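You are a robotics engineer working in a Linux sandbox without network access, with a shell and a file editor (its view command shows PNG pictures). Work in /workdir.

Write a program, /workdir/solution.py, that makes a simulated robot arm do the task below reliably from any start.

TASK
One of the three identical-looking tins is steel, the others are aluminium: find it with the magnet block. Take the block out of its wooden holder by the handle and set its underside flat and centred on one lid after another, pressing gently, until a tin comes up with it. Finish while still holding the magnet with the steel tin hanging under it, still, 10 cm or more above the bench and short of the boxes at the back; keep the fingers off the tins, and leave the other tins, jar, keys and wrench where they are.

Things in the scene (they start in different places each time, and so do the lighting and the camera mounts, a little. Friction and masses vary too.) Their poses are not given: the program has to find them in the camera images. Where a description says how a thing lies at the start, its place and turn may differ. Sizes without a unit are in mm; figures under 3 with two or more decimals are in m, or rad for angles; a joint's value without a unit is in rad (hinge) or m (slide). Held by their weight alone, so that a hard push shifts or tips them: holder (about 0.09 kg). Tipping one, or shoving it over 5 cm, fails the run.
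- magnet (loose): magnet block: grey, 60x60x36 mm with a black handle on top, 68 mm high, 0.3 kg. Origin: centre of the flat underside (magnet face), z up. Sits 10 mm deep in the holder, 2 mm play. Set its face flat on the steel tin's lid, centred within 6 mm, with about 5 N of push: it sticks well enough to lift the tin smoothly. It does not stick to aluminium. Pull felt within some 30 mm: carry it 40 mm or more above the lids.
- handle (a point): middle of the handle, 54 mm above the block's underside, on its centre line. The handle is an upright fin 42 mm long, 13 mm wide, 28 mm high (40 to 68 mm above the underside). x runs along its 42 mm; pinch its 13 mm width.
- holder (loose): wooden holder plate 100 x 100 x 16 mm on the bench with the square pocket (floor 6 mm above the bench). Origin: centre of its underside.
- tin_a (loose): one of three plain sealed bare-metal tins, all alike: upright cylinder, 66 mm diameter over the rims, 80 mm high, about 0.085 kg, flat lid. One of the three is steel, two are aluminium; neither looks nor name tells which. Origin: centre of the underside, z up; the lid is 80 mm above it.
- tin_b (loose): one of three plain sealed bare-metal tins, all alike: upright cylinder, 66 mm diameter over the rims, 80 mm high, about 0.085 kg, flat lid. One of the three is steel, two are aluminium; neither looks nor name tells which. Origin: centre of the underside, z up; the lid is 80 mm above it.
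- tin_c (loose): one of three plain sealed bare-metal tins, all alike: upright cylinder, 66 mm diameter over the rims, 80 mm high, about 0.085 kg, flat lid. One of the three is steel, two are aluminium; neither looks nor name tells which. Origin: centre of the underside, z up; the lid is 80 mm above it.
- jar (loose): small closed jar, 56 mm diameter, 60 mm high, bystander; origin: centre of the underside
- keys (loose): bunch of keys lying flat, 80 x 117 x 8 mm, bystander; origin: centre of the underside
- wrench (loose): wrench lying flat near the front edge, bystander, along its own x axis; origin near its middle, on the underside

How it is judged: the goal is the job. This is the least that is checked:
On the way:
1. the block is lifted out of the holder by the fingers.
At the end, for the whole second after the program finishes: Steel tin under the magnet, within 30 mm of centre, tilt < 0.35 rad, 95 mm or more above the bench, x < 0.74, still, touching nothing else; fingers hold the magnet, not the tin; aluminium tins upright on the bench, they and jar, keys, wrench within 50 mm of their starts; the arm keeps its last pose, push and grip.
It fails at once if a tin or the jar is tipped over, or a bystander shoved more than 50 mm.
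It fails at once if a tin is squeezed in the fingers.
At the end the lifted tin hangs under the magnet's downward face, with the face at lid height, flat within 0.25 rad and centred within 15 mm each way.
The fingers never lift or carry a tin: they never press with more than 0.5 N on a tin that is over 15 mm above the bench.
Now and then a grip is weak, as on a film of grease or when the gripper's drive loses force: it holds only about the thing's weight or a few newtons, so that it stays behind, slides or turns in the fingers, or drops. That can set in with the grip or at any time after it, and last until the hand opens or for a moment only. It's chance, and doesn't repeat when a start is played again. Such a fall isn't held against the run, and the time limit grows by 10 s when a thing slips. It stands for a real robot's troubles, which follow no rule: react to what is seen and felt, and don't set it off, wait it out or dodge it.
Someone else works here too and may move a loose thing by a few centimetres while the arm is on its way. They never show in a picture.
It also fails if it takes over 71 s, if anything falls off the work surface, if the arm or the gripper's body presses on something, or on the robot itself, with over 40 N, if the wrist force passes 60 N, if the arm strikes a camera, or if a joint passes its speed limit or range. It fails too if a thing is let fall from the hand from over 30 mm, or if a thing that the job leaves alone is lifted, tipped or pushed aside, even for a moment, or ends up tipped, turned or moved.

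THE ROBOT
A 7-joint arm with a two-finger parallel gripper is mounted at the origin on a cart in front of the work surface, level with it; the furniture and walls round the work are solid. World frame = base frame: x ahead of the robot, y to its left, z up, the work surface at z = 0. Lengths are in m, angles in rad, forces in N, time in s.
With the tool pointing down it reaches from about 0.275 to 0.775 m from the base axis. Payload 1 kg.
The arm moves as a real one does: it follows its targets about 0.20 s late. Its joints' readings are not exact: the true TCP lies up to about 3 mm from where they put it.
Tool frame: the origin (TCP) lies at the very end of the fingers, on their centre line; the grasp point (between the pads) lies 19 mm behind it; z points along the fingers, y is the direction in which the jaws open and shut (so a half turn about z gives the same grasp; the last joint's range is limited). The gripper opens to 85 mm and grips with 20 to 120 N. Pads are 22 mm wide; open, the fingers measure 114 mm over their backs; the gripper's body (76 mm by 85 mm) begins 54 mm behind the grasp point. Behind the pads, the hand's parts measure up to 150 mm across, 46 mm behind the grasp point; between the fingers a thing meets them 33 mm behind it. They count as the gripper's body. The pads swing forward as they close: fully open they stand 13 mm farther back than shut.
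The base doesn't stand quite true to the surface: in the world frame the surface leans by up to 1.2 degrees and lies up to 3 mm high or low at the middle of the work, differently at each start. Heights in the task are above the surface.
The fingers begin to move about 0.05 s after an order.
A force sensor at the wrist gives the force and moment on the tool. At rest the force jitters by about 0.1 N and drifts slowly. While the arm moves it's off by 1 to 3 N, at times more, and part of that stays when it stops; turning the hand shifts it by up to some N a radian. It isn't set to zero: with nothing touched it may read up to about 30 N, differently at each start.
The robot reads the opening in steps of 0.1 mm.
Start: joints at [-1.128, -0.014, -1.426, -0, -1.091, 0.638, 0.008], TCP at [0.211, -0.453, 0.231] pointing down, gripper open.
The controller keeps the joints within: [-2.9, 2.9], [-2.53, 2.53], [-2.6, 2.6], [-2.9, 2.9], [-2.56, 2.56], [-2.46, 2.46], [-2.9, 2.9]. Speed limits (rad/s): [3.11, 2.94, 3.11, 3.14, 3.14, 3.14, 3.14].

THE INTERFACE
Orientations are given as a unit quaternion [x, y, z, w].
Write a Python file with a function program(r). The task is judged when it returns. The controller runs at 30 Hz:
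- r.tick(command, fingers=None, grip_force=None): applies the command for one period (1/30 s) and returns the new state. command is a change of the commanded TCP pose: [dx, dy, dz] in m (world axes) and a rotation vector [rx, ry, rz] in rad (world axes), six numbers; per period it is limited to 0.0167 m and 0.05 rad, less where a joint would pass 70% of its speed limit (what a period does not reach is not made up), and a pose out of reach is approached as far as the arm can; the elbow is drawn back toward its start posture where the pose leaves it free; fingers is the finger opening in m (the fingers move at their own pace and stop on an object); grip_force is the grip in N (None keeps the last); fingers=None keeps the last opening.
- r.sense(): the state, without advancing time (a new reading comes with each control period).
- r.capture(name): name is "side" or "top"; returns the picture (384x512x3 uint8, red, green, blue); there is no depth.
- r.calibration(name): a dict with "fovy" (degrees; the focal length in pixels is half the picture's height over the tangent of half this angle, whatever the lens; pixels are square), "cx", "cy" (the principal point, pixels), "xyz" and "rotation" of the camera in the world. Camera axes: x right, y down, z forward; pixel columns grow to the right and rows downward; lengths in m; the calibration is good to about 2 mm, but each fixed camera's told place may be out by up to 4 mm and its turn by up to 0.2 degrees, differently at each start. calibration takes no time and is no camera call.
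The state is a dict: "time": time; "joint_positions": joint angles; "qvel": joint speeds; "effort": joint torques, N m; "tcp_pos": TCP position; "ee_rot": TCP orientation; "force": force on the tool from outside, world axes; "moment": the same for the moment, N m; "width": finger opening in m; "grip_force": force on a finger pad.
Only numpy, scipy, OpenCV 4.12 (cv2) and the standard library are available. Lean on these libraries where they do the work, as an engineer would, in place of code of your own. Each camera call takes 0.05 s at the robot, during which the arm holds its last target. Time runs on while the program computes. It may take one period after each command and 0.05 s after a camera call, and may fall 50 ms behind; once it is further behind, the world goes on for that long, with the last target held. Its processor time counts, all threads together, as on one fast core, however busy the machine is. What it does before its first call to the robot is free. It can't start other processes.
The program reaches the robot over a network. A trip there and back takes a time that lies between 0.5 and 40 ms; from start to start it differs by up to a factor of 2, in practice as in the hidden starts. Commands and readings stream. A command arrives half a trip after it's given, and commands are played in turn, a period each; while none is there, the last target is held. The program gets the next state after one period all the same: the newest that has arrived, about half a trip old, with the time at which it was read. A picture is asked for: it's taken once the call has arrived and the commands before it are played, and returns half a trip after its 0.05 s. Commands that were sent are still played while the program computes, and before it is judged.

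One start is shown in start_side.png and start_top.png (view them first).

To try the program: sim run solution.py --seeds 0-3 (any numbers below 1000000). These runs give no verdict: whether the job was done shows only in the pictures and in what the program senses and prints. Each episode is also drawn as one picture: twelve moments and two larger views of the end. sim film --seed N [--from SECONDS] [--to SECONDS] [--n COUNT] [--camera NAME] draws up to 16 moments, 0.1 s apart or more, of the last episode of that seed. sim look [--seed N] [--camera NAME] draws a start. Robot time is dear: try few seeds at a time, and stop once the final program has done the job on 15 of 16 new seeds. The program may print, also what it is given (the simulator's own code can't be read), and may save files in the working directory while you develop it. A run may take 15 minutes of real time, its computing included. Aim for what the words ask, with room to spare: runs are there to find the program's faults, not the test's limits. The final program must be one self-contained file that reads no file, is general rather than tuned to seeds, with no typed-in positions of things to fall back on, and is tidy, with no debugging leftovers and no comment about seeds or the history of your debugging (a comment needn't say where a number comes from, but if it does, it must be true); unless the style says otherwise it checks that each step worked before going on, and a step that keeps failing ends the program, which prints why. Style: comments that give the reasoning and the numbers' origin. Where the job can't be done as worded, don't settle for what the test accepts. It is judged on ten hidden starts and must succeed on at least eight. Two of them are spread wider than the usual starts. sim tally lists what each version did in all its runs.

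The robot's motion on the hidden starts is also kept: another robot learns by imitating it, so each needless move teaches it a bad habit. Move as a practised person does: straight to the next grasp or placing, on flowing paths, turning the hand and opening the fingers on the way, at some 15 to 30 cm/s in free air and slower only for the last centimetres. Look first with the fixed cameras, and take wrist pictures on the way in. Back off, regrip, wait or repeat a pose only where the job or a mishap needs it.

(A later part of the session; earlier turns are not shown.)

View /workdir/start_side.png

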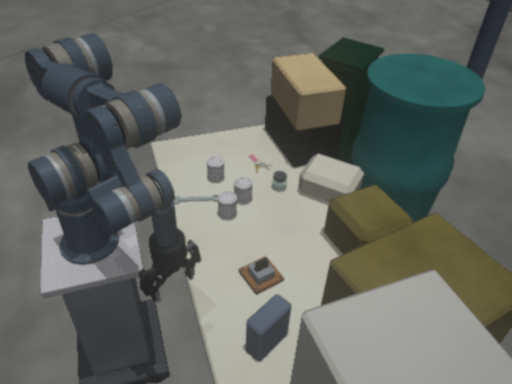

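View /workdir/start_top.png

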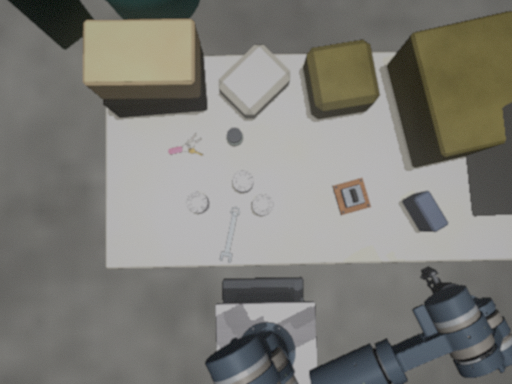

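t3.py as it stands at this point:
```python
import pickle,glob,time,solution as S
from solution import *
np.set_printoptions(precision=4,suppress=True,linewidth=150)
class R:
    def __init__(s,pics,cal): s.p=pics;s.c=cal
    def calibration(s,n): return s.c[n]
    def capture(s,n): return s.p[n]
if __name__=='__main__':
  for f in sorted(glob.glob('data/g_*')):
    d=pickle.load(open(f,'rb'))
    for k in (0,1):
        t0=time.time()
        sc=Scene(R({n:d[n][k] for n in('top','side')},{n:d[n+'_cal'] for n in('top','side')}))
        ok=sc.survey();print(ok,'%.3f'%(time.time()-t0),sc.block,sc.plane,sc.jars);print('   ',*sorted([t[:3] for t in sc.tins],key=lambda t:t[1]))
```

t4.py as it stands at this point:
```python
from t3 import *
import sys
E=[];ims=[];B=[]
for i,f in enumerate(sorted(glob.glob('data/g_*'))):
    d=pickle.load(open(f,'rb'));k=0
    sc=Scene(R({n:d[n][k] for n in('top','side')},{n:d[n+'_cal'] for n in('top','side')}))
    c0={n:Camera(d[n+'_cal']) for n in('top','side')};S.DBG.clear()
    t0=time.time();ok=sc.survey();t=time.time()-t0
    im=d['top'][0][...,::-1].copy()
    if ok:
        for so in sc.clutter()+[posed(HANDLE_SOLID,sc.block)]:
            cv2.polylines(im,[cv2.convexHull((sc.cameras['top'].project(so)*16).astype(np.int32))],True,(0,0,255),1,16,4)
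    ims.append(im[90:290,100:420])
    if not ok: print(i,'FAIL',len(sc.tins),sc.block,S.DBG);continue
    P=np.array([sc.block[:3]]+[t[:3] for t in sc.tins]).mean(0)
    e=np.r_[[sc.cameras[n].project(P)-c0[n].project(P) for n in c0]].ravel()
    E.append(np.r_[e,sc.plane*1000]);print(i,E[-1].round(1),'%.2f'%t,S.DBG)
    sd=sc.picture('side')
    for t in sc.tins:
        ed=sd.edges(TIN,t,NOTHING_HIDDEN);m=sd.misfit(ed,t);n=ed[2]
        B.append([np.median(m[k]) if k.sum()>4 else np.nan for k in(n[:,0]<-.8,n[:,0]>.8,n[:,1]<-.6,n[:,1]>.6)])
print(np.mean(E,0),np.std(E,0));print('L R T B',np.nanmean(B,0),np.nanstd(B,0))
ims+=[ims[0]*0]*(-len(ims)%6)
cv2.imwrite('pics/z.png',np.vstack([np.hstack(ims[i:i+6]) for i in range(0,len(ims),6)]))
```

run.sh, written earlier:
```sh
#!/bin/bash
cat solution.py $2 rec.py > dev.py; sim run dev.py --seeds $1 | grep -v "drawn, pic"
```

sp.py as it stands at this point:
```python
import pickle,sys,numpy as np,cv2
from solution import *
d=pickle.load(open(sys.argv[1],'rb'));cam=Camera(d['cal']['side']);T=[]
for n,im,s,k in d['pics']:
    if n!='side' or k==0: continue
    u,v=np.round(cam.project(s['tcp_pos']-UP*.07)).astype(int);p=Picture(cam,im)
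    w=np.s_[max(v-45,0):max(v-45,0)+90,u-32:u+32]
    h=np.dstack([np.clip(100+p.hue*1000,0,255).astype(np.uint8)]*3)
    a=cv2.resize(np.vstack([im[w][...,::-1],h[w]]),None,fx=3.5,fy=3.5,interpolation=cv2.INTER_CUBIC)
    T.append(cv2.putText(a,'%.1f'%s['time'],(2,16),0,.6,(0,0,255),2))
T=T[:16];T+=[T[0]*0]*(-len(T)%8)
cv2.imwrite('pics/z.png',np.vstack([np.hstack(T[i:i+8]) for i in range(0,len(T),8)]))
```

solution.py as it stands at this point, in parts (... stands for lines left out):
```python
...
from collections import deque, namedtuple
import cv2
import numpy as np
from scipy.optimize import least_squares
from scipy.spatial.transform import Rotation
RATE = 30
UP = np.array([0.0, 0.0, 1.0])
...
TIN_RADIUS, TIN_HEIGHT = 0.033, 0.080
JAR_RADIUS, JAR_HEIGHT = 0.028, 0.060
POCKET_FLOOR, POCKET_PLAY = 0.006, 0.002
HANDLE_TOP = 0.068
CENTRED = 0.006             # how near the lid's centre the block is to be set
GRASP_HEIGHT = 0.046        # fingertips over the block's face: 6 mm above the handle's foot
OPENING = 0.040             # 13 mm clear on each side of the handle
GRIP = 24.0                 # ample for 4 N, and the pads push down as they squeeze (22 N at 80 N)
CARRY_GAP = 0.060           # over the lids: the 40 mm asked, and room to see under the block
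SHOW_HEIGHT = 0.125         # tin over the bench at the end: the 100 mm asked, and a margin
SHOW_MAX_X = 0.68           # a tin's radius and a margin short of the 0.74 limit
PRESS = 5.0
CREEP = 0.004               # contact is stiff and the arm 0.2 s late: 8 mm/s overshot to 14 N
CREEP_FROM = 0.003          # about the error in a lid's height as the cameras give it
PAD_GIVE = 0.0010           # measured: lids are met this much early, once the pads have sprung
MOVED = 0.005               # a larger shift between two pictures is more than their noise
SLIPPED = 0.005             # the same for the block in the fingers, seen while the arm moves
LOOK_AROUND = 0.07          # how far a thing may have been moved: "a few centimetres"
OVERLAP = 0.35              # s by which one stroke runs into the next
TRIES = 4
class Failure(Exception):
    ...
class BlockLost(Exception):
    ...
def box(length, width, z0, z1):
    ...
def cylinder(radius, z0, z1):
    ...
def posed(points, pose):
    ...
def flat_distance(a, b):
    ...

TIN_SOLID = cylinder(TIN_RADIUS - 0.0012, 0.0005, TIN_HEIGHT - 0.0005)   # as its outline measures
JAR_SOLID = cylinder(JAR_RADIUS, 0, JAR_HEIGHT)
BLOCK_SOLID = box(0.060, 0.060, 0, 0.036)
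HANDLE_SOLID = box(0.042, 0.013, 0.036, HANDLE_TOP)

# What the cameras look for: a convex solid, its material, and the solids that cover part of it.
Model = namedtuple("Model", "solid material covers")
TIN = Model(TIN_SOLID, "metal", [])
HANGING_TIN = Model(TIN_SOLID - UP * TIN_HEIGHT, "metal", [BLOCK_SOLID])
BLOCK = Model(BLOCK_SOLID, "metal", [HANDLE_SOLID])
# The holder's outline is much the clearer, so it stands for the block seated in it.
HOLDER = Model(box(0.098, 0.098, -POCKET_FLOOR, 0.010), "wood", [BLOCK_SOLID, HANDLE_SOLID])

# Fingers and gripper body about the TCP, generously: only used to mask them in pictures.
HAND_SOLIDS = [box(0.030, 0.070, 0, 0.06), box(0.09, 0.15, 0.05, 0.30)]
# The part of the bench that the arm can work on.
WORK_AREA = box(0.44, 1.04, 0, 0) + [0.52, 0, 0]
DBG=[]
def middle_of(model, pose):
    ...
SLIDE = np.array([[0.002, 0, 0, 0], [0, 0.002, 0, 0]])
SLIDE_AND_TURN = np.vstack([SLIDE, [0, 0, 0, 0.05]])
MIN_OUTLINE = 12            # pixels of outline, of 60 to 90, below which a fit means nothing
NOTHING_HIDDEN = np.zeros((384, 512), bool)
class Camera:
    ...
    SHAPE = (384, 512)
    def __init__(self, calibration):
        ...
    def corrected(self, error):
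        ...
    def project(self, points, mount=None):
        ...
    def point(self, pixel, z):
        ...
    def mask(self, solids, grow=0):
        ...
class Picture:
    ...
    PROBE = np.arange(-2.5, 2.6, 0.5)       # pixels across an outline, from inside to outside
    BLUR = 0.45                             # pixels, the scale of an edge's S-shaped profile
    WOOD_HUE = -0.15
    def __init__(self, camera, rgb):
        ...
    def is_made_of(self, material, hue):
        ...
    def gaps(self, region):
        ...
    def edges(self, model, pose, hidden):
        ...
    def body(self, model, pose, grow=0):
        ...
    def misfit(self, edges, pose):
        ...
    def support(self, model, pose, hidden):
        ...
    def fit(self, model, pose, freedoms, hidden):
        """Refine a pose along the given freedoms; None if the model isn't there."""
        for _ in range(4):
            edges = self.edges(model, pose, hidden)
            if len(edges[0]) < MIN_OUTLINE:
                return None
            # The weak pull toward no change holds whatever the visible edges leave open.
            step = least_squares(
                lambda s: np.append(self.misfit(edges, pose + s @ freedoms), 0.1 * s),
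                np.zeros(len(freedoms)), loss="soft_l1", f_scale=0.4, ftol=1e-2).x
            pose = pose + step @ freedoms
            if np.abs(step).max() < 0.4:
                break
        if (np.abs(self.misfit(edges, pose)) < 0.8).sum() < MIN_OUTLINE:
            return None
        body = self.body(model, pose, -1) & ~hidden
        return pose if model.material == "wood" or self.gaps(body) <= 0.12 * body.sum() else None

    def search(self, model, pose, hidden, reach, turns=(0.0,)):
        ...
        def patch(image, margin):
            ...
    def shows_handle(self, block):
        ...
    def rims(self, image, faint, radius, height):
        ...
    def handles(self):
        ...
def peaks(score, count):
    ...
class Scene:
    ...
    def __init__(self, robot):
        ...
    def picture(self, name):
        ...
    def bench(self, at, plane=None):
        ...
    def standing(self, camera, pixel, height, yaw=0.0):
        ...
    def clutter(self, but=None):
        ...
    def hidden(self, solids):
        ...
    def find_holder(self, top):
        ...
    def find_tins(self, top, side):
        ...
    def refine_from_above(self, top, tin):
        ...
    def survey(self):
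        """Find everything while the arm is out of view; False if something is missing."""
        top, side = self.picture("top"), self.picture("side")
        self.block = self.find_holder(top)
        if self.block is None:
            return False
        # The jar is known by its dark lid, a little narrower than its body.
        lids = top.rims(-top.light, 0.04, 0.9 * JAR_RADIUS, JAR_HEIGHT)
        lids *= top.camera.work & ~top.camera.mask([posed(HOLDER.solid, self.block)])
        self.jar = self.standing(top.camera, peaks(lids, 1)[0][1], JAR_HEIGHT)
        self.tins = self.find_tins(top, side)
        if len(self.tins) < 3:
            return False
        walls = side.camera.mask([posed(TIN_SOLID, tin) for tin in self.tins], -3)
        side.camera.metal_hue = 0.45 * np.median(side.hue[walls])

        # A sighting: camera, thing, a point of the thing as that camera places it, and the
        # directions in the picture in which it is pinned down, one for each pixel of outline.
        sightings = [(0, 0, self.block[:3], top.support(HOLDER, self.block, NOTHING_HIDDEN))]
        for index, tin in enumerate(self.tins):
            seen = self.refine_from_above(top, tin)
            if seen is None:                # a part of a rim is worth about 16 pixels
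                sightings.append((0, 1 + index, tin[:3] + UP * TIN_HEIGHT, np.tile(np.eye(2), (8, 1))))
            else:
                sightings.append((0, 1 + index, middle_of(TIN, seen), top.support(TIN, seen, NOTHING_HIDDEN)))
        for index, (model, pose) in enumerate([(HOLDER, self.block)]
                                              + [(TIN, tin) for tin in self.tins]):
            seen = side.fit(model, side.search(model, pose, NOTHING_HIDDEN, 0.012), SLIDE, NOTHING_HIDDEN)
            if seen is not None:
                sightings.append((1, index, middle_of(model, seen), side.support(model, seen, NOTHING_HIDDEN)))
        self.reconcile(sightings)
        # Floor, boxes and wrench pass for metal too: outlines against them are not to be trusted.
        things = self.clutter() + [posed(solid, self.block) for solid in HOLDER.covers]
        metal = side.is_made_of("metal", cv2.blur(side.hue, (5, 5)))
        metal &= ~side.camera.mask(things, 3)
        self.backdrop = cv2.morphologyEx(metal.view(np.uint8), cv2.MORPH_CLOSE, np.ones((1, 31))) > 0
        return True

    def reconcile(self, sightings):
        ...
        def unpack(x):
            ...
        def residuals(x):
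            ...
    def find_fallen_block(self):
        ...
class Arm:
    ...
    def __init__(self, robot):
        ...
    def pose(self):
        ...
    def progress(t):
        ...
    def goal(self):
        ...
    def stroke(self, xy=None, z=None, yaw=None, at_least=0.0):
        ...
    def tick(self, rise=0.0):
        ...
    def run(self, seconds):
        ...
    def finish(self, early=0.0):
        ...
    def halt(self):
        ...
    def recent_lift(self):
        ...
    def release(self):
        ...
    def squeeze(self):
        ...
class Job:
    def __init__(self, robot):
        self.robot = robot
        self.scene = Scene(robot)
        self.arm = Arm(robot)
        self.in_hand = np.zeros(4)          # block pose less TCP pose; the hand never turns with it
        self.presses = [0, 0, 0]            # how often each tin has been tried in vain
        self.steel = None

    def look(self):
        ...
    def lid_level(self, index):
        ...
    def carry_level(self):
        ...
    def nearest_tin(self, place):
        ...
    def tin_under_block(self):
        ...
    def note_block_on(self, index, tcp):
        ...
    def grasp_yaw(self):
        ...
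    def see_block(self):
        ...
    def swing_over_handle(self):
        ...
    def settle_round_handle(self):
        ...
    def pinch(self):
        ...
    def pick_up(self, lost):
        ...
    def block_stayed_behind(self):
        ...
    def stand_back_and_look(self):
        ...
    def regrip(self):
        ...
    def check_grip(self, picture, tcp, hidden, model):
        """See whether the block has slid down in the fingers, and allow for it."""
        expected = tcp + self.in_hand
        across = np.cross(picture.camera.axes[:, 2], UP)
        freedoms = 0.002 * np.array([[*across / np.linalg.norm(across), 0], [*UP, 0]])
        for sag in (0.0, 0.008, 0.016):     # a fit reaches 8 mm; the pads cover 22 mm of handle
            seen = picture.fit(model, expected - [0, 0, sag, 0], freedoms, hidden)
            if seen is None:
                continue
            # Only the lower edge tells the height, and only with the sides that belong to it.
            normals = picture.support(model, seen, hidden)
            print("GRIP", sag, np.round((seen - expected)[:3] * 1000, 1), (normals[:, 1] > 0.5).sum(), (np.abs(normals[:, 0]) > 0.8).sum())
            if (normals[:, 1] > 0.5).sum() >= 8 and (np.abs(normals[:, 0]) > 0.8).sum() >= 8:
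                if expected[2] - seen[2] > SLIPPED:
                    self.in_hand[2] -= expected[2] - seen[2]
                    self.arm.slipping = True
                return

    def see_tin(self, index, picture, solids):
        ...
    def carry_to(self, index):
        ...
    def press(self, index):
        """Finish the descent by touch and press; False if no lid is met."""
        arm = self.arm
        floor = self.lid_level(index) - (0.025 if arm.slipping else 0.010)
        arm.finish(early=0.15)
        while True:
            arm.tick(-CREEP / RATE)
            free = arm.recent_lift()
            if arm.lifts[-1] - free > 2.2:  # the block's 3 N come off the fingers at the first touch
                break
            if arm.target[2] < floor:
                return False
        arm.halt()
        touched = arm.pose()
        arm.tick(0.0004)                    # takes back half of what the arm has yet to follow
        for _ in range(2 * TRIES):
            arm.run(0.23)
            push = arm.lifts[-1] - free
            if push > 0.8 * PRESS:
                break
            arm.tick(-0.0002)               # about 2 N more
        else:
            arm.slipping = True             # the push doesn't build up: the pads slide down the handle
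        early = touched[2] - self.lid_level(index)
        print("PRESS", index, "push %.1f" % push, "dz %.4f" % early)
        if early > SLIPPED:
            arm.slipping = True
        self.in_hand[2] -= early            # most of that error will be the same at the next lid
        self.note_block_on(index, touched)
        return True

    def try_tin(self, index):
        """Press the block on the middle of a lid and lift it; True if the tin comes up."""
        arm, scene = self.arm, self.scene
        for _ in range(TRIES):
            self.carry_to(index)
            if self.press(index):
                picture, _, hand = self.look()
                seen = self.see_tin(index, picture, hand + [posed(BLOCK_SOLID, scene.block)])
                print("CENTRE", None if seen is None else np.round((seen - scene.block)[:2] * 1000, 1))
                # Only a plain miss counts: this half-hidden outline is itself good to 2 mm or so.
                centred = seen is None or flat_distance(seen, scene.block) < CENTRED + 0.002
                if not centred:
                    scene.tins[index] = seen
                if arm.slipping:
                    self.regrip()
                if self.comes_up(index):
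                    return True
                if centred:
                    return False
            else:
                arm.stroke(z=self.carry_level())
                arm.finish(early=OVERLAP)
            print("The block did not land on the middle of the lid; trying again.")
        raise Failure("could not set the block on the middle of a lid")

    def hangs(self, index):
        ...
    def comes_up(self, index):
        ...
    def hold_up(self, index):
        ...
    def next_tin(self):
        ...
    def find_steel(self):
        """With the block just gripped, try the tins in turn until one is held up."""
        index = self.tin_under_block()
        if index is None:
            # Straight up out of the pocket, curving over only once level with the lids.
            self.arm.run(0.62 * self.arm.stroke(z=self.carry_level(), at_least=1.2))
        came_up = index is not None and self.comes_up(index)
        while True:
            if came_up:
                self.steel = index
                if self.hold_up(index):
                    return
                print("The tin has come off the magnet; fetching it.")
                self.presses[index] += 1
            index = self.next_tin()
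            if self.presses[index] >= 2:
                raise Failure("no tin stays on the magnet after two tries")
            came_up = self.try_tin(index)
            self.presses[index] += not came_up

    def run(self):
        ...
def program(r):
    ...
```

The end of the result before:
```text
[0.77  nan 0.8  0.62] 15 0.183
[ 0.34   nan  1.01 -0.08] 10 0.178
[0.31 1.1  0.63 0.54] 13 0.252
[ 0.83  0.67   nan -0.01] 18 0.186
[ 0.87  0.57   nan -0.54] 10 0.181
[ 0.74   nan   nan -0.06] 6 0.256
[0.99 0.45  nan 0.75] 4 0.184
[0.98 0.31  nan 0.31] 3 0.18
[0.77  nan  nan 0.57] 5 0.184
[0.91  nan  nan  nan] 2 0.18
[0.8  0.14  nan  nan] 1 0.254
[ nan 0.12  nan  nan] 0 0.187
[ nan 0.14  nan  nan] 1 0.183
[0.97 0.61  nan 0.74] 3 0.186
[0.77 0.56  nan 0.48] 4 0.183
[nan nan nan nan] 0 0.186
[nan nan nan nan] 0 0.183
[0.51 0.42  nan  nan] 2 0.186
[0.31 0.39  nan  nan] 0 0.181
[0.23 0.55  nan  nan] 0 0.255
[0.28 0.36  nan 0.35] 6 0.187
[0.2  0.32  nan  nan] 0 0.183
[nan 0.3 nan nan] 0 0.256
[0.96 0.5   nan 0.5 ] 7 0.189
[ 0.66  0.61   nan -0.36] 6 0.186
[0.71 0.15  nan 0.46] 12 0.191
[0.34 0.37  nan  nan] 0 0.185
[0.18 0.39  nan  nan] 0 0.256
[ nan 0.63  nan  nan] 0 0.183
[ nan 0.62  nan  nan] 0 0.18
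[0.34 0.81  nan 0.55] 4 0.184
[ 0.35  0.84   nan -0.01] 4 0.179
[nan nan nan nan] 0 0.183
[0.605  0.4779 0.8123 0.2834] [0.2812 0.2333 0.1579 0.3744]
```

```bash
cd /workdir; python3 - <<'E'
s=open('solution.py').read()
s=s.replace('BLOCK = Model(BLOCK_SOLID, "metal"','BLOCK = Model(box(0.057, 0.057, 0.0015, 0.0345), "metal"')
open('solution.py','w').write(s)
E
cat > inj_move.py <<'E'

_sv=Scene.survey
def _survey(s):
    ok=_sv(s); g=np.random.default_rng(int(abs(s.block[0])*1e5))
    for p in [s.block]+s.tins:
        a=g.uniform(0,6.28); d=g.uniform(.02,.045)*np.array([np.cos(a),np.sin(a)]); print('INJ',(-d*1000).round(1)); p[:2]+=d
        if p is s.block: p[3]+=.25
    # only the next tin to be visited is stale at any time
    return ok
def _survey2(s):
    ok=_sv(s); g=np.random.default_rng(int(abs(s.block[0])*1e5)); s.g=g
    a=g.uniform(0,6.28); d=g.uniform(.02,.045)*np.array([np.cos(a),np.sin(a)]); print('INJ',(-d*1000).round(1)); s.block[:2]+=d; s.block[3]+=.25
    return ok
Scene.survey=_survey2
_tt=Job.try_tin
def _try(j,i):
    g=j.scene.g;a=g.uniform(0,6.28); d=g.uniform(.02,.045)*np.array([np.cos(a),np.sin(a)]); print('INJ',(-d*1000).round(1)); j.scene.tins[i][:2]+=d
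    return _tt(j,i)
Job.try_tin=_try
E
cat > inj_lid.py <<'E'

_cu=Job.comes_up; _done=set()
def _c(j,i):
    if i not in _done:
        _done.add(i); print('INJ left on lid'); a=j.arm
        a.fingers=0.018; a.holding=False; a.stroke(z=j.carry_level(),at_least=.75); a.run(.6); a.fingers=0.0; a.holding=True; a.run(1)
    return _cu(j,i)
Job.comes_up=_c
E
cat > inj_bench.py <<'E'

_tt=Job.try_tin; _done=[]
def _try(j,i):
    if not _done:
        _done.append(1); a=j.arm; sc=j.scene; print('INJ bench')
        C=[np.array([x,y]) for x in np.arange(.42,.62,.02) for y in np.arange(-.2,.0,.02)]
        p=max(C,key=lambda p:min(flat_distance(p,q) for q in sc.tins+[sc.jar,sc.block]))
        a.stroke(xy=p,yaw=a.goal()[3]+.7);a.finish();a.stroke(z=sc.bench(p)+.012-j.in_hand[2]);a.finish();a.run(.3)
        print('INJ at',a.pose()+j.in_hand);a.fingers=.03;a.holding=False;a.run(.4);a.stroke(z=j.carry_level());a.finish();a.fingers=0.;a.holding=True;a.run(1)
    return _tt(j,i)
Job.try_tin=_try
E
cat > inj_slide.py <<'E'

# re-grip higher on the handle without the program knowing: looks like a slide
def _slide(j,d):
    a=j.arm;a.holding=False;a.fingers=.02;a.run(.3);a.stroke(z=a.goal()[2]+d);a.finish();a.run(.3);a.squeeze();print('INJ slide')
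_fs=Job.find_steel;_cu=Job.comes_up;_n=[]
def _f(j):
    _slide(j,.011);return _fs(j)
def _c(j,i):
    if i not in _n: _n.append(i);_slide(j,.010)
    return _cu(j,i)
Job.find_steel=_f;Job.comes_up=_c
E
./run.sh 8,9 inj_move.py; ./run.sh 5 inj_lid.py;  ./run.sh 10 inj_bench.py; ./run.sh 11 inj_slide.py
```

```text
seed 8: ran (12.54 s, 0.14 s of it while the program computed)
  peaks (forces smoothed over 0.04 s; joint_speed as a share of its limit): {'wrist_N': 6.81, 'joint_speed': 0.26}
  printed:
    INJ [-20.8   4.6]
    SEEB [ -21.7    2.2    0.  -262.3] True
    The block has been moved; following it.
    SEEB [-0.4  0.1  0.   6.2] True
    PINCH -0.2 [ -0.6   0.4 -48.5   0. ]
    INJ [-33.7   0.2]
    GRIP 0.0 [ 2.5 -0.9 -2.2] 8 12
    SEET [-34.5  -1.2]
    The tin has been moved; following it.
    GRIP 0.0 [ 2.2 -0.8 -2.1] 16 10
    SEET [0.  0.2]
    PRESS 0 push 8.2 dz 0.0038
    CENTRE [-0.5 -0.5]
    HANG 149 2 104 104 rise 0.042
    GRIP 0.0 [-0.6  0.2  0.3] 20 41
    HANG 448 21 420 420 rise 0.125
    GRIP 0.0 [-0.5  0.2  0.7] 21 40
    The steel tin hangs under the magnet.
    /workdir/data/r_1799219905698.pkl t=11.2
seed 9: ran (18.05 s, 0.17 s of it while the program computed)
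  peaks (forces smoothed over 0.04 s; joint_speed as a share of its limit): {'wrist_N': 5.69, 'joint_speed': 0.2}; upsets: ['tin_a was moved 22 mm at 4.4 s']
  printed:
    INJ [-22.8  16.4]
    SEEB [ -24.    15.1    0.  -242.8] True
    The block has been moved; following it.
    SEEB [ 0.3  0.5  0.  -4. ] True
    PINCH 0.7 [ -1.1   1.3 -48.7   0. ]
    INJ [-31.   -2.4]
    GRIP 0.0 [-0.4  0.1  0.1] 10 7
    GRIP 0.008 [-0.9  0.3 -0.4] 9 7
    SEET [-50.9 -14.4]
    The tin has been moved; following it.
    GRIP 0.0 [-0.3  0.1  0.7] 7 8
    GRIP 0.008 [-0.5  0.2  0.6] 7 8
    SEET [ 0.3 -0.1]
    PRESS 0 push 6.7 dz 0.0009
    CENTRE [-0.2  0.4]
    HANG 0 10 109 0 rise 0.043
    INJ [23.5 30.2]
    GRIP 0.0 [-0.   0.   2.5] 3 8
    SEET [23.5 30.9]
    The tin has been moved; following it.
    GRIP 0.0 [-0.4  0.1  1.3] 7 8
    GRIP 0.008 [-0.5  0.2  1.1] 7 8
    SEET [-0.2 -0.3]
    PRESS 1 push 9.1 dz 0.0030
    CENTRE [1.5 1.2]
    HANG 147 0 109 109 rise 0.046
    GRIP 0.0 [ 0.8 -0.3  1.2] 17 27
    HANG 347 0 316 316 rise 0.125
    GRIP 0.0 [ 0.2 -0.1  1.5] 5 21
    GRIP 0.008 [ 0.2 -0.1  1.5] 5 21
    The steel tin hangs under the magnet.
    /workdir/data/r_1799219934234.pkl t=16.7
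2 run
seed 5: ran (26.15 s, 0.17 s of it while the program computed)
  peaks (forces smoothed over 0.04 s; joint_speed as a share of its limit): {'wrist_N': 8.43, 'joint_speed': 0.21}
  printed:
    SEEB [ 0.3 -0.1  0.  -3.6] True
    PINCH -0.7 [ -0.8  -0.3 -48.6   0. ]
    GRIP 0.0 [ 0.4 -0.1  2.7] 17 25
    SEET [-0.4 -0.1]
    PRESS 0 push 11.3 dz -0.0007
    CENTRE [-0.2  0.8]
    INJ left on lid
    The block has slipped out of the fingers; fetching it.
    SEEB [ -1.7  -4.    0.  -39.8] True
    PINCH -0.7 [ -1.   -0.3 -48.8   0. ]
    HANG 2 26 134 2 rise 0.048
    GRIP 0.0 [ 1.1 -0.4  1.7] 17 25
    SEET [-0.7 -1. ]
    PRESS 0 push 4.2 dz -0.0007
    CENTRE [-0.4  0. ]
    HANG 4 39 130 3 rise 0.047
    GRIP 0.0 [ 0.6 -0.2  0.8] 15 28
    SEET [-0.5 -0.3]
    PRESS 1 push 8.7 dz -0.0003
    CENTRE [ 0.9 -0.8]
    INJ left on lid
    The block has slipped out of the fingers; fetching it.
    SEEB [ 0.6 -2.6  0.   9.6] True
    PINCH -0.7 [ -0.9  -0.3 -48.4   0. ]
    HANG 156 3 122 122 rise 0.047
    GRIP 0.0 [-0.4  0.1  0.6] 21 42
    HANG 431 1 417 417 rise 0.126
    GRIP 0.0 [-0.6  0.2 -0.1] 17 45
    The steel tin hangs under the magnet.
    /workdir/data/r_1799220014879.pkl t=24.8
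1 run
seed 10: ran (14.57 s, 0.82 s of it while the program computed)
  peaks (forces smoothed over 0.04 s; joint_speed as a share of its limit): {'wrist_N': 6.18, 'joint_speed': 0.25}
  printed:
    SEEB [-0.  -0.1  0.  -0.9] True
    PINCH 2.9 [  0.5   3.2 -48.7   0. ]
    INJ bench
    INJ at [ 0.42120083 -0.17735018  0.01347673  0.27987132]
    The block has slipped out of the fingers; fetching it.
    Stopped: the block is not to be seen standing upright within reach.
    /workdir/data/r_1799220060524.pkl t=13.2
1 run
seed 11: ran (23.76 s, 0.25 s of it while the program computed)
  peaks (forces smoothed over 0.04 s; joint_speed as a share of its limit): {'wrist_N': 47.1, 'joint_speed': 0.21}
  printed:
    SEEB [0.4 0.3 0.  7.9] True
    PINCH 0.1 [ -0.6   0.7 -48.5   0. ]
    INJ slide
    GRIP 0.0 [-0.5  0.2 -8.2] 4 28
    GRIP 0.008 [-0.5  0.2 -8.3] 4 27
    GRIP 0.016 [-0.6  0.2 -8.6] 4 27
    SEET [-0.1 -0.1]
    PRESS 1 push 44.0 dz 0.0080
    CENTRE [0.5 0.5]
    The grip is slipping; taking a fresh one.
    PINCH 0.5 [ -0.9   0.9 -47.7   0. ]
    INJ slide
    HANG 0 4 123 0 rise 0.047
    SEET [-0.3 -0.3]
    PRESS 0 push 8.6 dz 0.0087
    CENTRE [ 3.  -0.3]
    The grip is slipping; taking a fresh one.
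    PINCH 0.4 [ -1.3   1.1 -47.7   0. ]
    INJ slide
    HANG 118 0 114 113 rise 0.047
    GRIP 0.0 [ 2.7 -1.  -7.4] 19 35
    PRESS 0 push 5.3 dz 0.0004
    The grip is slipping; taking a fresh one.
    PINCH -0.0 [ -1.3   1.1 -47.7   0. ]
    HANG 131 0 106 106 rise 0.043
    GRIP 0.0 [ 2.8 -1.  -0.4] 18 34
    HANG 360 0 337 337 rise 0.125
    GRIP 0.0 [ 2.7 -1.   1. ] 3 24
    GRIP 0.008 [ 3.1 -1.1  1.4] 3 24
    GRIP 0.016 [ 3.1 -1.1  0.7] 3 24
    The steel tin hangs under the magnet.
    /workdir/data/r_1799220145061.pkl t=22.4
1 run
```

```bash
cd /workdir; cat > t13.py <<'E'
from t3 import *
import sys
d=pickle.load(open(sys.argv[1],'rb'))
r=R({n:im for n,im,_,_ in d['pics'][:2]},d['cal']);sc=Scene(r);sc.survey()
k=[i for i,p in enumerate(d['pics']) if p[0]=='top'][1]
r.p={n:im for n,im,_,_ in d['pics'][k:k+2]};top,side=sc.picture('top'),sc.picture('side')
for pixel,yaw in top.handles():
    for h in (0,.016,.06,.08):
        g=sc.standing(top.camera,pixel,h+.054,yaw);g[2]+=h
        p=side.fit(BLOCK,g,SLIDE_AND_TURN,NOTHING_HIDDEN);b=side.body(BLOCK,g,-1)
        print(g,p,side.gaps(b),b.sum(),len(side.edges(BLOCK,g,NOTHING_HIDDEN)[0]),p is not None and side.shows_handle(p))
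cv2.imwrite('pics/z.png',cv2.resize(np.hstack([r.p['top'],r.p['side']])[...,::-1],None,fx=1.7,fy=1.7))
E
python3 t13.py data/r_1799220060524.pkl; cat > t14.py <<'E'
import pickle,sys,numpy as np
np.set_printoptions(linewidth=200,suppress=True)
for f in sys.argv[1:]:
    d=pickle.load(open(f,'rb'));L=d['log'];C=np.cumsum([l[0][:3] for l in L],0)+L[0][2]['tcp_pos'];F=np.array([l[2]['force'][2] for l in L])
    for k in range(len(L)-30):
        if abs(L[k][0][2]-.0004)<1e-7:
            print('c',np.round((C[k-4:k+24,2]-C[k-1,2])*1000,1));print('F',np.round(F[k-4:k+24]-np.median(F[k-9:k-3]),1))
E
python3 t14.py data/r_1799220014879.pkl data/r_1799219934234.pkl data/r_1799219905698.pkl data/r_1799219401708.pkl data/r_1799219593505.pkl
```

View /workdir/pics/z.png

```text
[ 0.423  -0.1769 -0.0005  0.2618] None 47 225 40 False
[ 0.4228 -0.1748  0.0155  0.2618] None 69 235 23 False
[ 0.4223 -0.1691  0.0596  0.2618] None 241 244 0 False
[ 0.4221 -0.1664  0.0796  0.2618] None 253 253 0 False
[ 0.3902 -0.4994 -0.0029  0.7854] None 111 387 20 False
[ 0.3903 -0.4941  0.0131  0.7854] None 101 374 12 False
[ 0.3907 -0.4796  0.0572  0.7854] None 144 401 4 False
[ 0.3909 -0.4729  0.0773  0.7854] None 156 411 4 False
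[ 0.4689 -0.4326 -0.0029  1.309 ] None 10 352 10 False
[ 0.4682 -0.428   0.0131  1.309 ] None 42 353 8 False
[ 0.4665 -0.4153  0.0572  1.309 ] None 181 368 7 False
[ 0.4657 -0.4095  0.0773  1.309 ] None 275 374 4 False
[ 0.589  -0.4803 -0.0042  2.618 ] None 189 273 1 False
[ 0.5872 -0.4752  0.0119  2.618 ] None 208 276 1 False
[ 0.5821 -0.4611  0.056   2.618 ] None 287 287 0 False
[ 0.5798 -0.4548  0.0761  2.618 ] None 289 289 0 False
c [ 0.4  0.3  0.1  0.   0.4  0.4  0.4  0.4  0.4  0.4  0.4  0.4  0.2  0.2  0.2  0.2  0.2  0.2  0.2  0.2  0.3  0.6  1.4  2.9  5.1  8.1 11.8 16.1]
F [ 0.1 -0.2  2.   2.6  3.   2.9  3.   3.   2.9  3.   2.9  2.8  3.6  4.9  5.4  5.5  5.7  6.1  9.1 11.3 11.6 11.4  2.6  3.4  3.   3.1  3.2  3. ]
c [ 0.4  0.3  0.1  0.   0.4  0.4  0.4  0.4  0.4  0.4  0.4  0.4  0.5  0.8  1.6  3.1  5.3  8.3 11.9 16.2 21.1 26.3 31.8 37.4 42.9 48.1 52.9 57.2]
F [-0.2  0.   1.9  2.8  2.7  3.   3.7  4.2  4.4  4.4  4.6  4.2  4.7  4.3  4.8  4.4  4.1  4.3  4.4  4.2  4.1  1.4 -1.5 -1.4 -1.8 -1.4 -0.8 -0.1]
c [ 0.4  0.3  0.1  0.   0.4  0.4  0.4  0.4  0.4  0.4  0.4  0.4  0.5  0.8  1.6  3.   5.1  8.  11.5 15.6 20.3 25.3 30.5 35.9 41.2 46.2 50.8 55. ]
F [ 0.1 -0.3 -0.1  3.6  4.9  4.8  5.1  5.   5.3  4.6  5.8  8.7  9.5  9.7  3.6  3.2  3.6  3.5  3.4  3.7  3.6  3.   2.1  2.3  2.7  2.8  2.4  2.8]
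c [ 0.4  0.3  0.1  0.   0.4  0.4  0.4  0.4  0.4  0.4  0.4  0.4  0.4  0.8  1.5  2.8  4.8  7.5 10.7 14.6 18.9 23.6 28.5 33.5 38.4 43.1 47.4 51.3]
F [-0.2 -0.1  1.5  4.   3.3  2.8  1.9  2.6  5.7  6.4  6.5  6.7  6.4  6.6  6.5  6.2  6.5  6.5  6.6  6.3  6.4  2.  -0.9 -0.8 -1.7 -1.9 -1.5 -1. ]
c [ 0.4  0.3  0.1  0.   0.4  0.4  0.4  0.4  0.4  0.4  0.4  0.4  0.5  0.8  1.6  3.   5.2  8.  11.5 15.7 20.3 25.4 30.7 36.  41.3 46.4 51.  55.2]
F [-0.1 -0.2 -0.   5.   4.6  4.7  5.1  7.5  9.2  9.1  9.2  9.1  9.3  9.3  9.4  9.   9.3  9.2  9.2  9.2  9.2  1.8 -1.1 -1.3 -0.8 -1.  -1.3 -1.1]
c [ 0.4  0.3  0.1  0.   0.4  0.4  0.4  0.4  0.4  0.4  0.4  0.4  0.4  0.8  1.5  2.9  4.9  7.5 10.8 14.7 19.1 23.8 28.8 33.8 38.8 43.5 47.9 51.8]
F [-0.5 -0.8 -0.7  3.9  5.3  4.   2.6  5.1  8.   8.4  8.3  8.2  8.5  8.4  8.3  8.5  8.4  8.3  8.2  8.3  8.2  7.9 -0.9 -1.3 -1.6 -1.7 -1.7 -1.6]
c [ 0.4  0.3  0.1  0.   0.4  0.4  0.4  0.4  0.4  0.4  0.4  0.5  0.8  1.7  3.3  5.7  8.7 12.5 16.8 21.6 26.6 31.7 36.8 41.5 45.8 49.6 52.7 55. ]
F [-0.3  0.5  2.3  3.5  3.3  3.6  3.6  4.   4.9  7.   8.1  8.3  8.2  8.3  8.5  8.4  8.4  8.1  8.3  8.1  2.9 -0.8 -1.2 -1.9 -1.8 -1.8 -1.9 -1. ]
c [ 0.4  0.3  0.1  0.   0.4  0.4  0.4  0.4  0.4  0.4  0.4  0.5  0.8  1.7  3.3  5.6  8.7 12.4 16.7 21.5 26.5 31.6 36.6 41.4 45.7 49.4 52.5 54.8]
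F [-0.1  0.   0.1  2.5  3.   3.5  3.4  4.1  4.2  4.2  4.3  5.2  5.4  5.5  5.5  5.4  5.4  5.6  5.4  5.1 -0.1 -0.3 -0.1 -0.5 -0.8 -0.9 -0.8  0.5]
c [ 0.4  0.3  0.1  0.   0.4  0.4  0.4  0.4  0.4  0.4  0.4  0.5  0.9  1.9  3.7  6.2  9.6 13.6 18.2 23.3 28.5 33.7 38.8 43.4 47.4 50.8 53.3 55.1]
F [ 0.2  0.3  1.3  3.8  4.3  4.3  3.9  3.7  4.2  6.7  8.   8.1  8.2  8.3  8.3  8.2  8.1  8.1  8.2  7.4 -1.  -0.6 -1.5 -1.9 -1.9 -0.9 -0.9 -0. ]
c [ 0.4  0.3  0.1  0.   0.4  0.4  0.4  0.4  0.4  0.4  0.4  0.5  0.8  1.8  3.4  5.8  8.9 12.7 17.1 22.  27.1 32.3 37.5 42.3 46.7 50.6 53.7 56.1]
F [-0.1  0.5  2.4  2.8  3.1  4.   5.2  5.5  5.7  5.5  5.4  5.2  5.2  5.3  5.4  5.3  5.3  5.6  5.4  5.  -0.8 -1.4 -1.5 -1.  -2.3 -1.7 -1.3  0.2]
c [0.4 0.3 0.1 0.  0.4 0.4 0.4 0.4 0.4 0.4 0.4 0.1 0.1 0.1 0.1 0.1 0.1 0.1 0.1 0.1 0.1 0.1 0.1 0.1 0.1 0.1 0.1 0.1]
F [-0.   0.2  0.4  2.8  3.1  3.   3.2  3.2  2.8  3.   3.   2.9  3.6  3.8  4.2  4.3  4.3  4.8  6.6  9.8  3.8  4.4  4.1  3.9  3.8  3.9  3.9  3.7]
```

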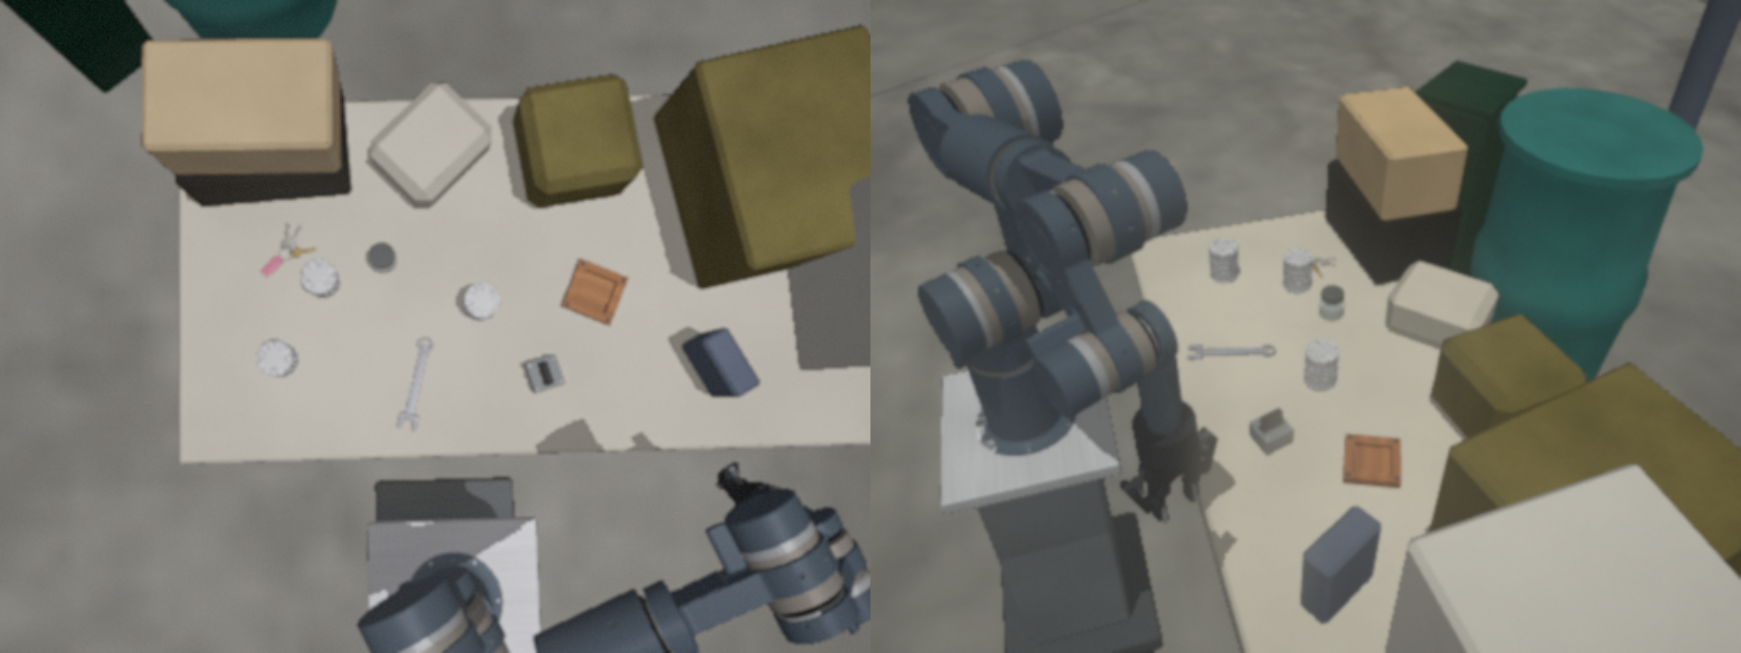

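```bash
cd /workdir; python3 - <<'E'
s=open('solution.py').read()
def rep(a,b,n=1):
    global s
    assert s.count(a)>=1,a
    s=s.replace(a,b)
rep('"solid material covers"','"solid material covers patchy"')
rep('"metal", [])','"metal", [], 0.15)');rep('"metal", [BLOCK_SOLID])','"metal", [BLOCK_SOLID], 0.15)')
rep('"metal", [HANDLE_SOLID])','"metal", [HANDLE_SOLID], 0.35)');rep('[BLOCK_SOLID, HANDLE_SOLID])','[BLOCK_SOLID, HANDLE_SOLID], 1.0)')
rep('model.material == "wood" or self.gaps(body) <= 0.12 * body.sum()','self.gaps(body) <= model.patchy * body.sum()')
rep('''        side.camera.metal_hue = 0.45 * np.median(side.hue[walls])''','''        # Well under half the tins' hue, which the arm's shadow and glare on the lens will weaken,
        # but over the mottling of an overexposed bench.
        side.camera.metal_hue = max(0.3 * np.median(side.hue[walls]), 0.022)''')
rep('>= 8 and (np.abs(normals[:, 0]) > 0.8).sum() >= 8','>= 3 and (np.abs(normals[:, 0]) > 0.8).sum() >= 6')
rep('arm.tick(0.0004)                    # takes back half of','arm.tick(0.0005)                    # takes back most of')
rep('push > 0.8 * PRESS','push > 0.75 * PRESS')
rep('arm.tick(-0.0002)               # about 2 N more','arm.tick(-0.00015)              # about 2 N more')
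rep('CREEP_FROM = 0.003 ','CREEP_FROM = 0.004 ')
rep('''                if not centred:
                    scene.tins[index] = seen
''','''                if centred:
                    self.presses[index] += 1
                else:
                    scene.tins[index] = seen
''')
rep('''                print("The tin has come off the magnet; fetching it.")
                self.presses[index] += 1
''','''                print("The tin has come off the magnet; fetching it.")
''')
rep('''            self.presses[index] += not came_up
''','')
rep('has been tried in vain','has been tried')
open('solution.py','w').write(s)
E
python3 t13.py data/r_1799220060524.pkl | head -4; python3 t4.py | tail -2; ./run.sh 10,12 inj_bench.py; ./run.sh 11 inj_slide.py; ./run.sh 4,114,117,175
```

```text
[ 0.4229 -0.1769 -0.0005  0.2618] [ 0.4227 -0.1769 -0.0005  0.2687] 4 225 62 True
[ 0.4227 -0.1748  0.0155  0.2618] [ 0.4194 -0.1806  0.0155  0.1505] 54 237 23 False
[ 0.4222 -0.1691  0.0596  0.2618] None 238 244 0 False
[ 0.422  -0.1664  0.0796  0.2618] None 253 253 0 False
[ 0.0902  0.0936 -0.1647 -0.1649  0.0977  0.3527  0.337 ] [0.5832 0.6699 0.7409 0.6459 0.4228 7.7476 9.3773]
L R T B [0.1155 0.149  0.1108 0.0846] [0.1001 0.1103 0.1691 0.122 ]
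seed 10: ran (24.25 s, 0.27 s of it while the program computed)
  peaks (forces smoothed over 0.04 s; joint_speed as a share of its limit): {'wrist_N': 9.26, 'joint_speed': 0.25}
  printed:
    SEEB [ 0.  -0.2  0.  -2. ] True
    PINCH 2.9 [  0.4   3.1 -48.7   0. ]
    INJ bench
    INJ at [ 0.4211806  -0.17742318  0.01349359  0.2798527 ]
    The block has slipped out of the fingers; fetching it.
    SEEB [-0.4  0.3  0.  14.4] False
    PINCH 6.7 [ -2.8   7.1 -48.6   0. ]
    GRIP 0.0 [ 0.9 -0.3  1.2] 21 13
    SEET [-0.   0.1]
    PRESS 0 push 6.5 dz -0.0020
    CENTRE [-1.6 -0.1]
    HANG 139 0 119 119 rise 0.044
    GRIP 0.0 [-1.5  0.5 -0.9] 21 42
    HANG 446 0 441 441 rise 0.125
    GRIP 0.0 [-2.   0.7 -1.4] 21 32
    The steel tin hangs under the magnet.
    /workdir/data/r_1799220298630.pkl t=22.9
seed 12: ran (30.27 s, 0.23 s of it while the program computed)
  peaks (forces smoothed over 0.04 s; joint_speed as a share of its limit): {'wrist_N': 12.11, 'joint_speed': 0.24}
  printed:
    SEEB [-0.  -0.3  0.  12.5] True
    PINCH 1.3 [ -0.3   1.8 -48.6   0. ]
    INJ bench
    INJ at [ 0.42051761 -0.01849263  0.01385664  0.31194186]
    The block has slipped out of the fingers; fetching it.
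    SEEB [ 0.  -0.2  0.   5. ] True
    PINCH 3.0 [ -1.7   3.2 -48.6   0. ]
    GRIP 0.0 [-0.   0.   3.1] 25 13
    SEET [-0.5 -0.3]
    PRESS 0 push 7.6 dz 0.0005
    CENTRE [-0.3  0.1]
    HANG 0 15 104 0 rise 0.042
    GRIP 0.0 [-1.6  0.6  1.1] 11 7
    SEET [-0.4 -0.4]
    PRESS 1 push 6.6 dz 0.0000
    CENTRE [0.9 1.1]
    HANG 116 0 100 100 rise 0.045
    GRIP 0.0 [-0.2  0.1  0.1] 18 22
    HANG 332 0 310 310 rise 0.125
    GRIP 0.0 [-0.6  0.2  1.7] 12 29
    The steel tin hangs under the magnet.
    /workdir/data/r_1799220315851.pkl t=29.0
2 run
seed 11: ran (26.88 s, 0.17 s of it while the program computed)
  peaks (forces smoothed over 0.04 s; joint_speed as a share of its limit): {'wrist_N': 8.17, 'joint_speed': 0.21}
  printed:
    SEEB [0.4 0.3 0.  8. ] True
    PINCH 0.1 [ -0.6   0.7 -48.5   0. ]
    INJ slide
    GRIP 0.0 [ -1.    0.4 -11.6] 4 28
    SEET [-0.1 -0.1]
    PRESS 1 push 6.0 dz 0.0006
    CENTRE [-0.   0.4]
    The grip is slipping; taking a fresh one.
    PINCH 0.0 [ -0.7   0.7 -47.8   0. ]
    INJ slide
    HANG 0 4 123 0 rise 0.047
    SEET [-0.   0.4]
    PRESS 0 push 7.6 dz 0.0082
    CENTRE [2.4 0.5]
    The grip is slipping; taking a fresh one.
    PINCH 0.4 [ -1.1   1.  -47.7   0. ]
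    INJ slide
    HANG 111 0 114 110 rise 0.047
    GRIP 0.0 [ 2.2 -0.8 -7.6] 19 35
    PRESS 0 push 5.6 dz 0.0003
    The grip is slipping; taking a fresh one.
    PINCH -0.1 [ -1.    1.  -47.7   0. ]
    HANG 119 0 105 105 rise 0.043
    GRIP 0.0 [ 2.5 -0.9 -0.5] 18 34
    HANG 356 0 336 336 rise 0.125
    GRIP 0.0 [ 2.1 -0.8  1.8] 3 24
    The steel tin hangs under the magnet.
    /workdir/data/r_1799220441721.pkl t=25.6
1 run
seed 4: ran (21.77 s, 0.15 s of it while the program computed)
  peaks (forces smoothed over 0.04 s; joint_speed as a share of its limit): {'wrist_N': 7.01, 'joint_speed': 0.21}
  printed:
    SEEB [-0.6 -0.9  0.   3.7] True
    PINCH -1.9 [ -1.6  -1.2 -48.6   0. ]
    GRIP 0.0 [ 0.9 -0.3  4.8] 2 12
    GRIP 0.008 [ 0.7 -0.3 -7.6] 0 13
    GRIP 0.016 [  0.8  -0.3 -15.3] 0 12
    SEET [-0.1 -0.5]
    PRESS 0 push 4.3 dz -0.0007
    CENTRE [-0.5 -0.2]
    HANG 1 8 98 0 rise 0.041
    GRIP 0.0 [-0.5  0.2  3.7] 7 23
    SEET [-0.8 -2. ]
    PRESS 1 push 4.1 dz 0.0014
    CENTRE [-0.8 -0.8]
    HANG 0 13 101 0 rise 0.044
    SEET [0.7 2.3]
    PRESS 2 push 4.2 dz -0.0000
    CENTRE [-0.4  2.4]
    HANG 124 1 88 88 rise 0.043
    GRIP 0.0 [-0.6  0.2  2.6] 16 25
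    HANG 316 0 318 316 rise 0.126
    The steel tin hangs under the magnet.
    /workdir/data/r_1799220522508.pkl t=20.5
seed 114: ran (18.99 s, 0.12 s of it while the program computed)
  peaks (forces smoothed over 0.04 s; joint_speed as a share of its limit): {'wrist_N': 7.49, 'joint_speed': 0.2}
  printed:
    SEEB [-0.1  0.5  0.   9.3] True
    PINCH 0.3 [ -0.9   1.  -48.7   0. ]
    The block has slipped out of the fingers; fetching it.
    SEEB [-3.4  3.3  0.  20.6] True
    PINCH -0.3 [ -0.8   0.4 -48.8   0. ]
    GRIP 0.0 [-2.6  0.9  0.6] 10 7
    SEET [-0.1 -0.2]
    PRESS 0 push 4.8 dz 0.0006
    CENTRE [-0.   0.5]
    HANG 1 19 101 0 rise 0.042
    GRIP 0.0 [-1.7  0.6  0.8] 20 16
    SEET [ 0.  -0.5]
    PRESS 1 push 6.4 dz 0.0006
    CENTRE [-1.5  0.3]
    HANG 138 1 102 102 rise 0.044
    GRIP 0.0 [-1.3  0.4  0.7] 20 41
    HANG 407 2 392 392 rise 0.125
    GRIP 0.0 [-1.7  0.6  0.8] 19 41
    The steel tin hangs under the magnet.
    /workdir/data/r_1799220531561.pkl t=17.7
seed 117: ran (17.15 s, 0.25 s of it while the program computed)
  peaks (forces smoothed over 0.04 s; joint_speed as a share of its limit): {'wrist_N': 8.49, 'joint_speed': 0.19}; upsets: ['tin_a was moved 29 mm at 2.2 s']
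  printed:
    SEEB [-0.1 -0.8  0.  -1.7] True
    PINCH -0.1 [ -0.8   0.5 -48.6   0. ]
    GRIP 0.0 [ 0.1 -0.   3.1] 0 19
    GRIP 0.008 [ 0.1 -0.   2.9] 0 19
    GRIP 0.016 [ 0.  -0.   1.9] 0 20
    SEET [14.  27.9]
    The tin has been moved; following it.
    GRIP 0.0 [ 0.2 -0.1  3.5] 5 15
    SEET [-0.1 -0.4]
    PRESS 0 push 5.7 dz -0.0007
    CENTRE [-0.3  0.1]
    HANG 0 15 125 0 rise 0.047
    GRIP 0.0 [-0.2  0.1  2. ] 16 24
    SEET [ 0.1 -0.1]
    PRESS 1 push 5.2 dz 0.0007
    CENTRE [-0.3  0.8]
    HANG 119 0 107 106 rise 0.045
    GRIP 0.0 [-0.2  0.1 -0.3] 16 40
    HANG 369 0 368 365 rise 0.126
    GRIP 0.0 [-1.1  0.4  0.5] 18 40
    The steel tin hangs under the magnet.
    /workdir/data/r_1799220507043.pkl t=15.8
seed 175: ran (18.72 s, 0.21 s of it while the program computed)
  peaks (forces smoothed over 0.04 s; joint_speed as a share of its limit): {'wrist_N': 8.84, 'joint_speed': 0.15}; upsets: ['tin_a was moved 21 mm at 2.8 s']
  printed:
    SEEB [0.4 0.6 0.  0.8] True
    PINCH -0.0 [ -0.6   0.6 -48.6   0. ]
    GRIP 0.0 [-1.8  0.7  2.2] 4 23
    SEET [ 17.4 -11.5]
    The tin has been moved; following it.
    GRIP 0.0 [-0.5  0.2  3. ] 6 10
    SEET [-0.  -0.2]
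    PRESS 0 push 7.1 dz -0.0010
    CENTRE [-0.2  0.1]
    HANG 0 8 107 0 rise 0.043
    GRIP 0.0 [-0.4  0.2  1.2] 14 20
    SEET [-0.1  0.1]
    PRESS 2 push 7.2 dz -0.0003
    CENTRE [ 0.9 -0.2]
    HANG 121 0 93 93 rise 0.043
    GRIP 0.0 [ 0.1 -0.   2. ] 17 43
    HANG 361 0 353 353 rise 0.125
    GRIP 0.0 [-0.2  0.1  1.5] 18 30
    The steel tin hangs under the magnet.
    /workdir/data/r_1799220523608.pkl t=17.4
4 run
```

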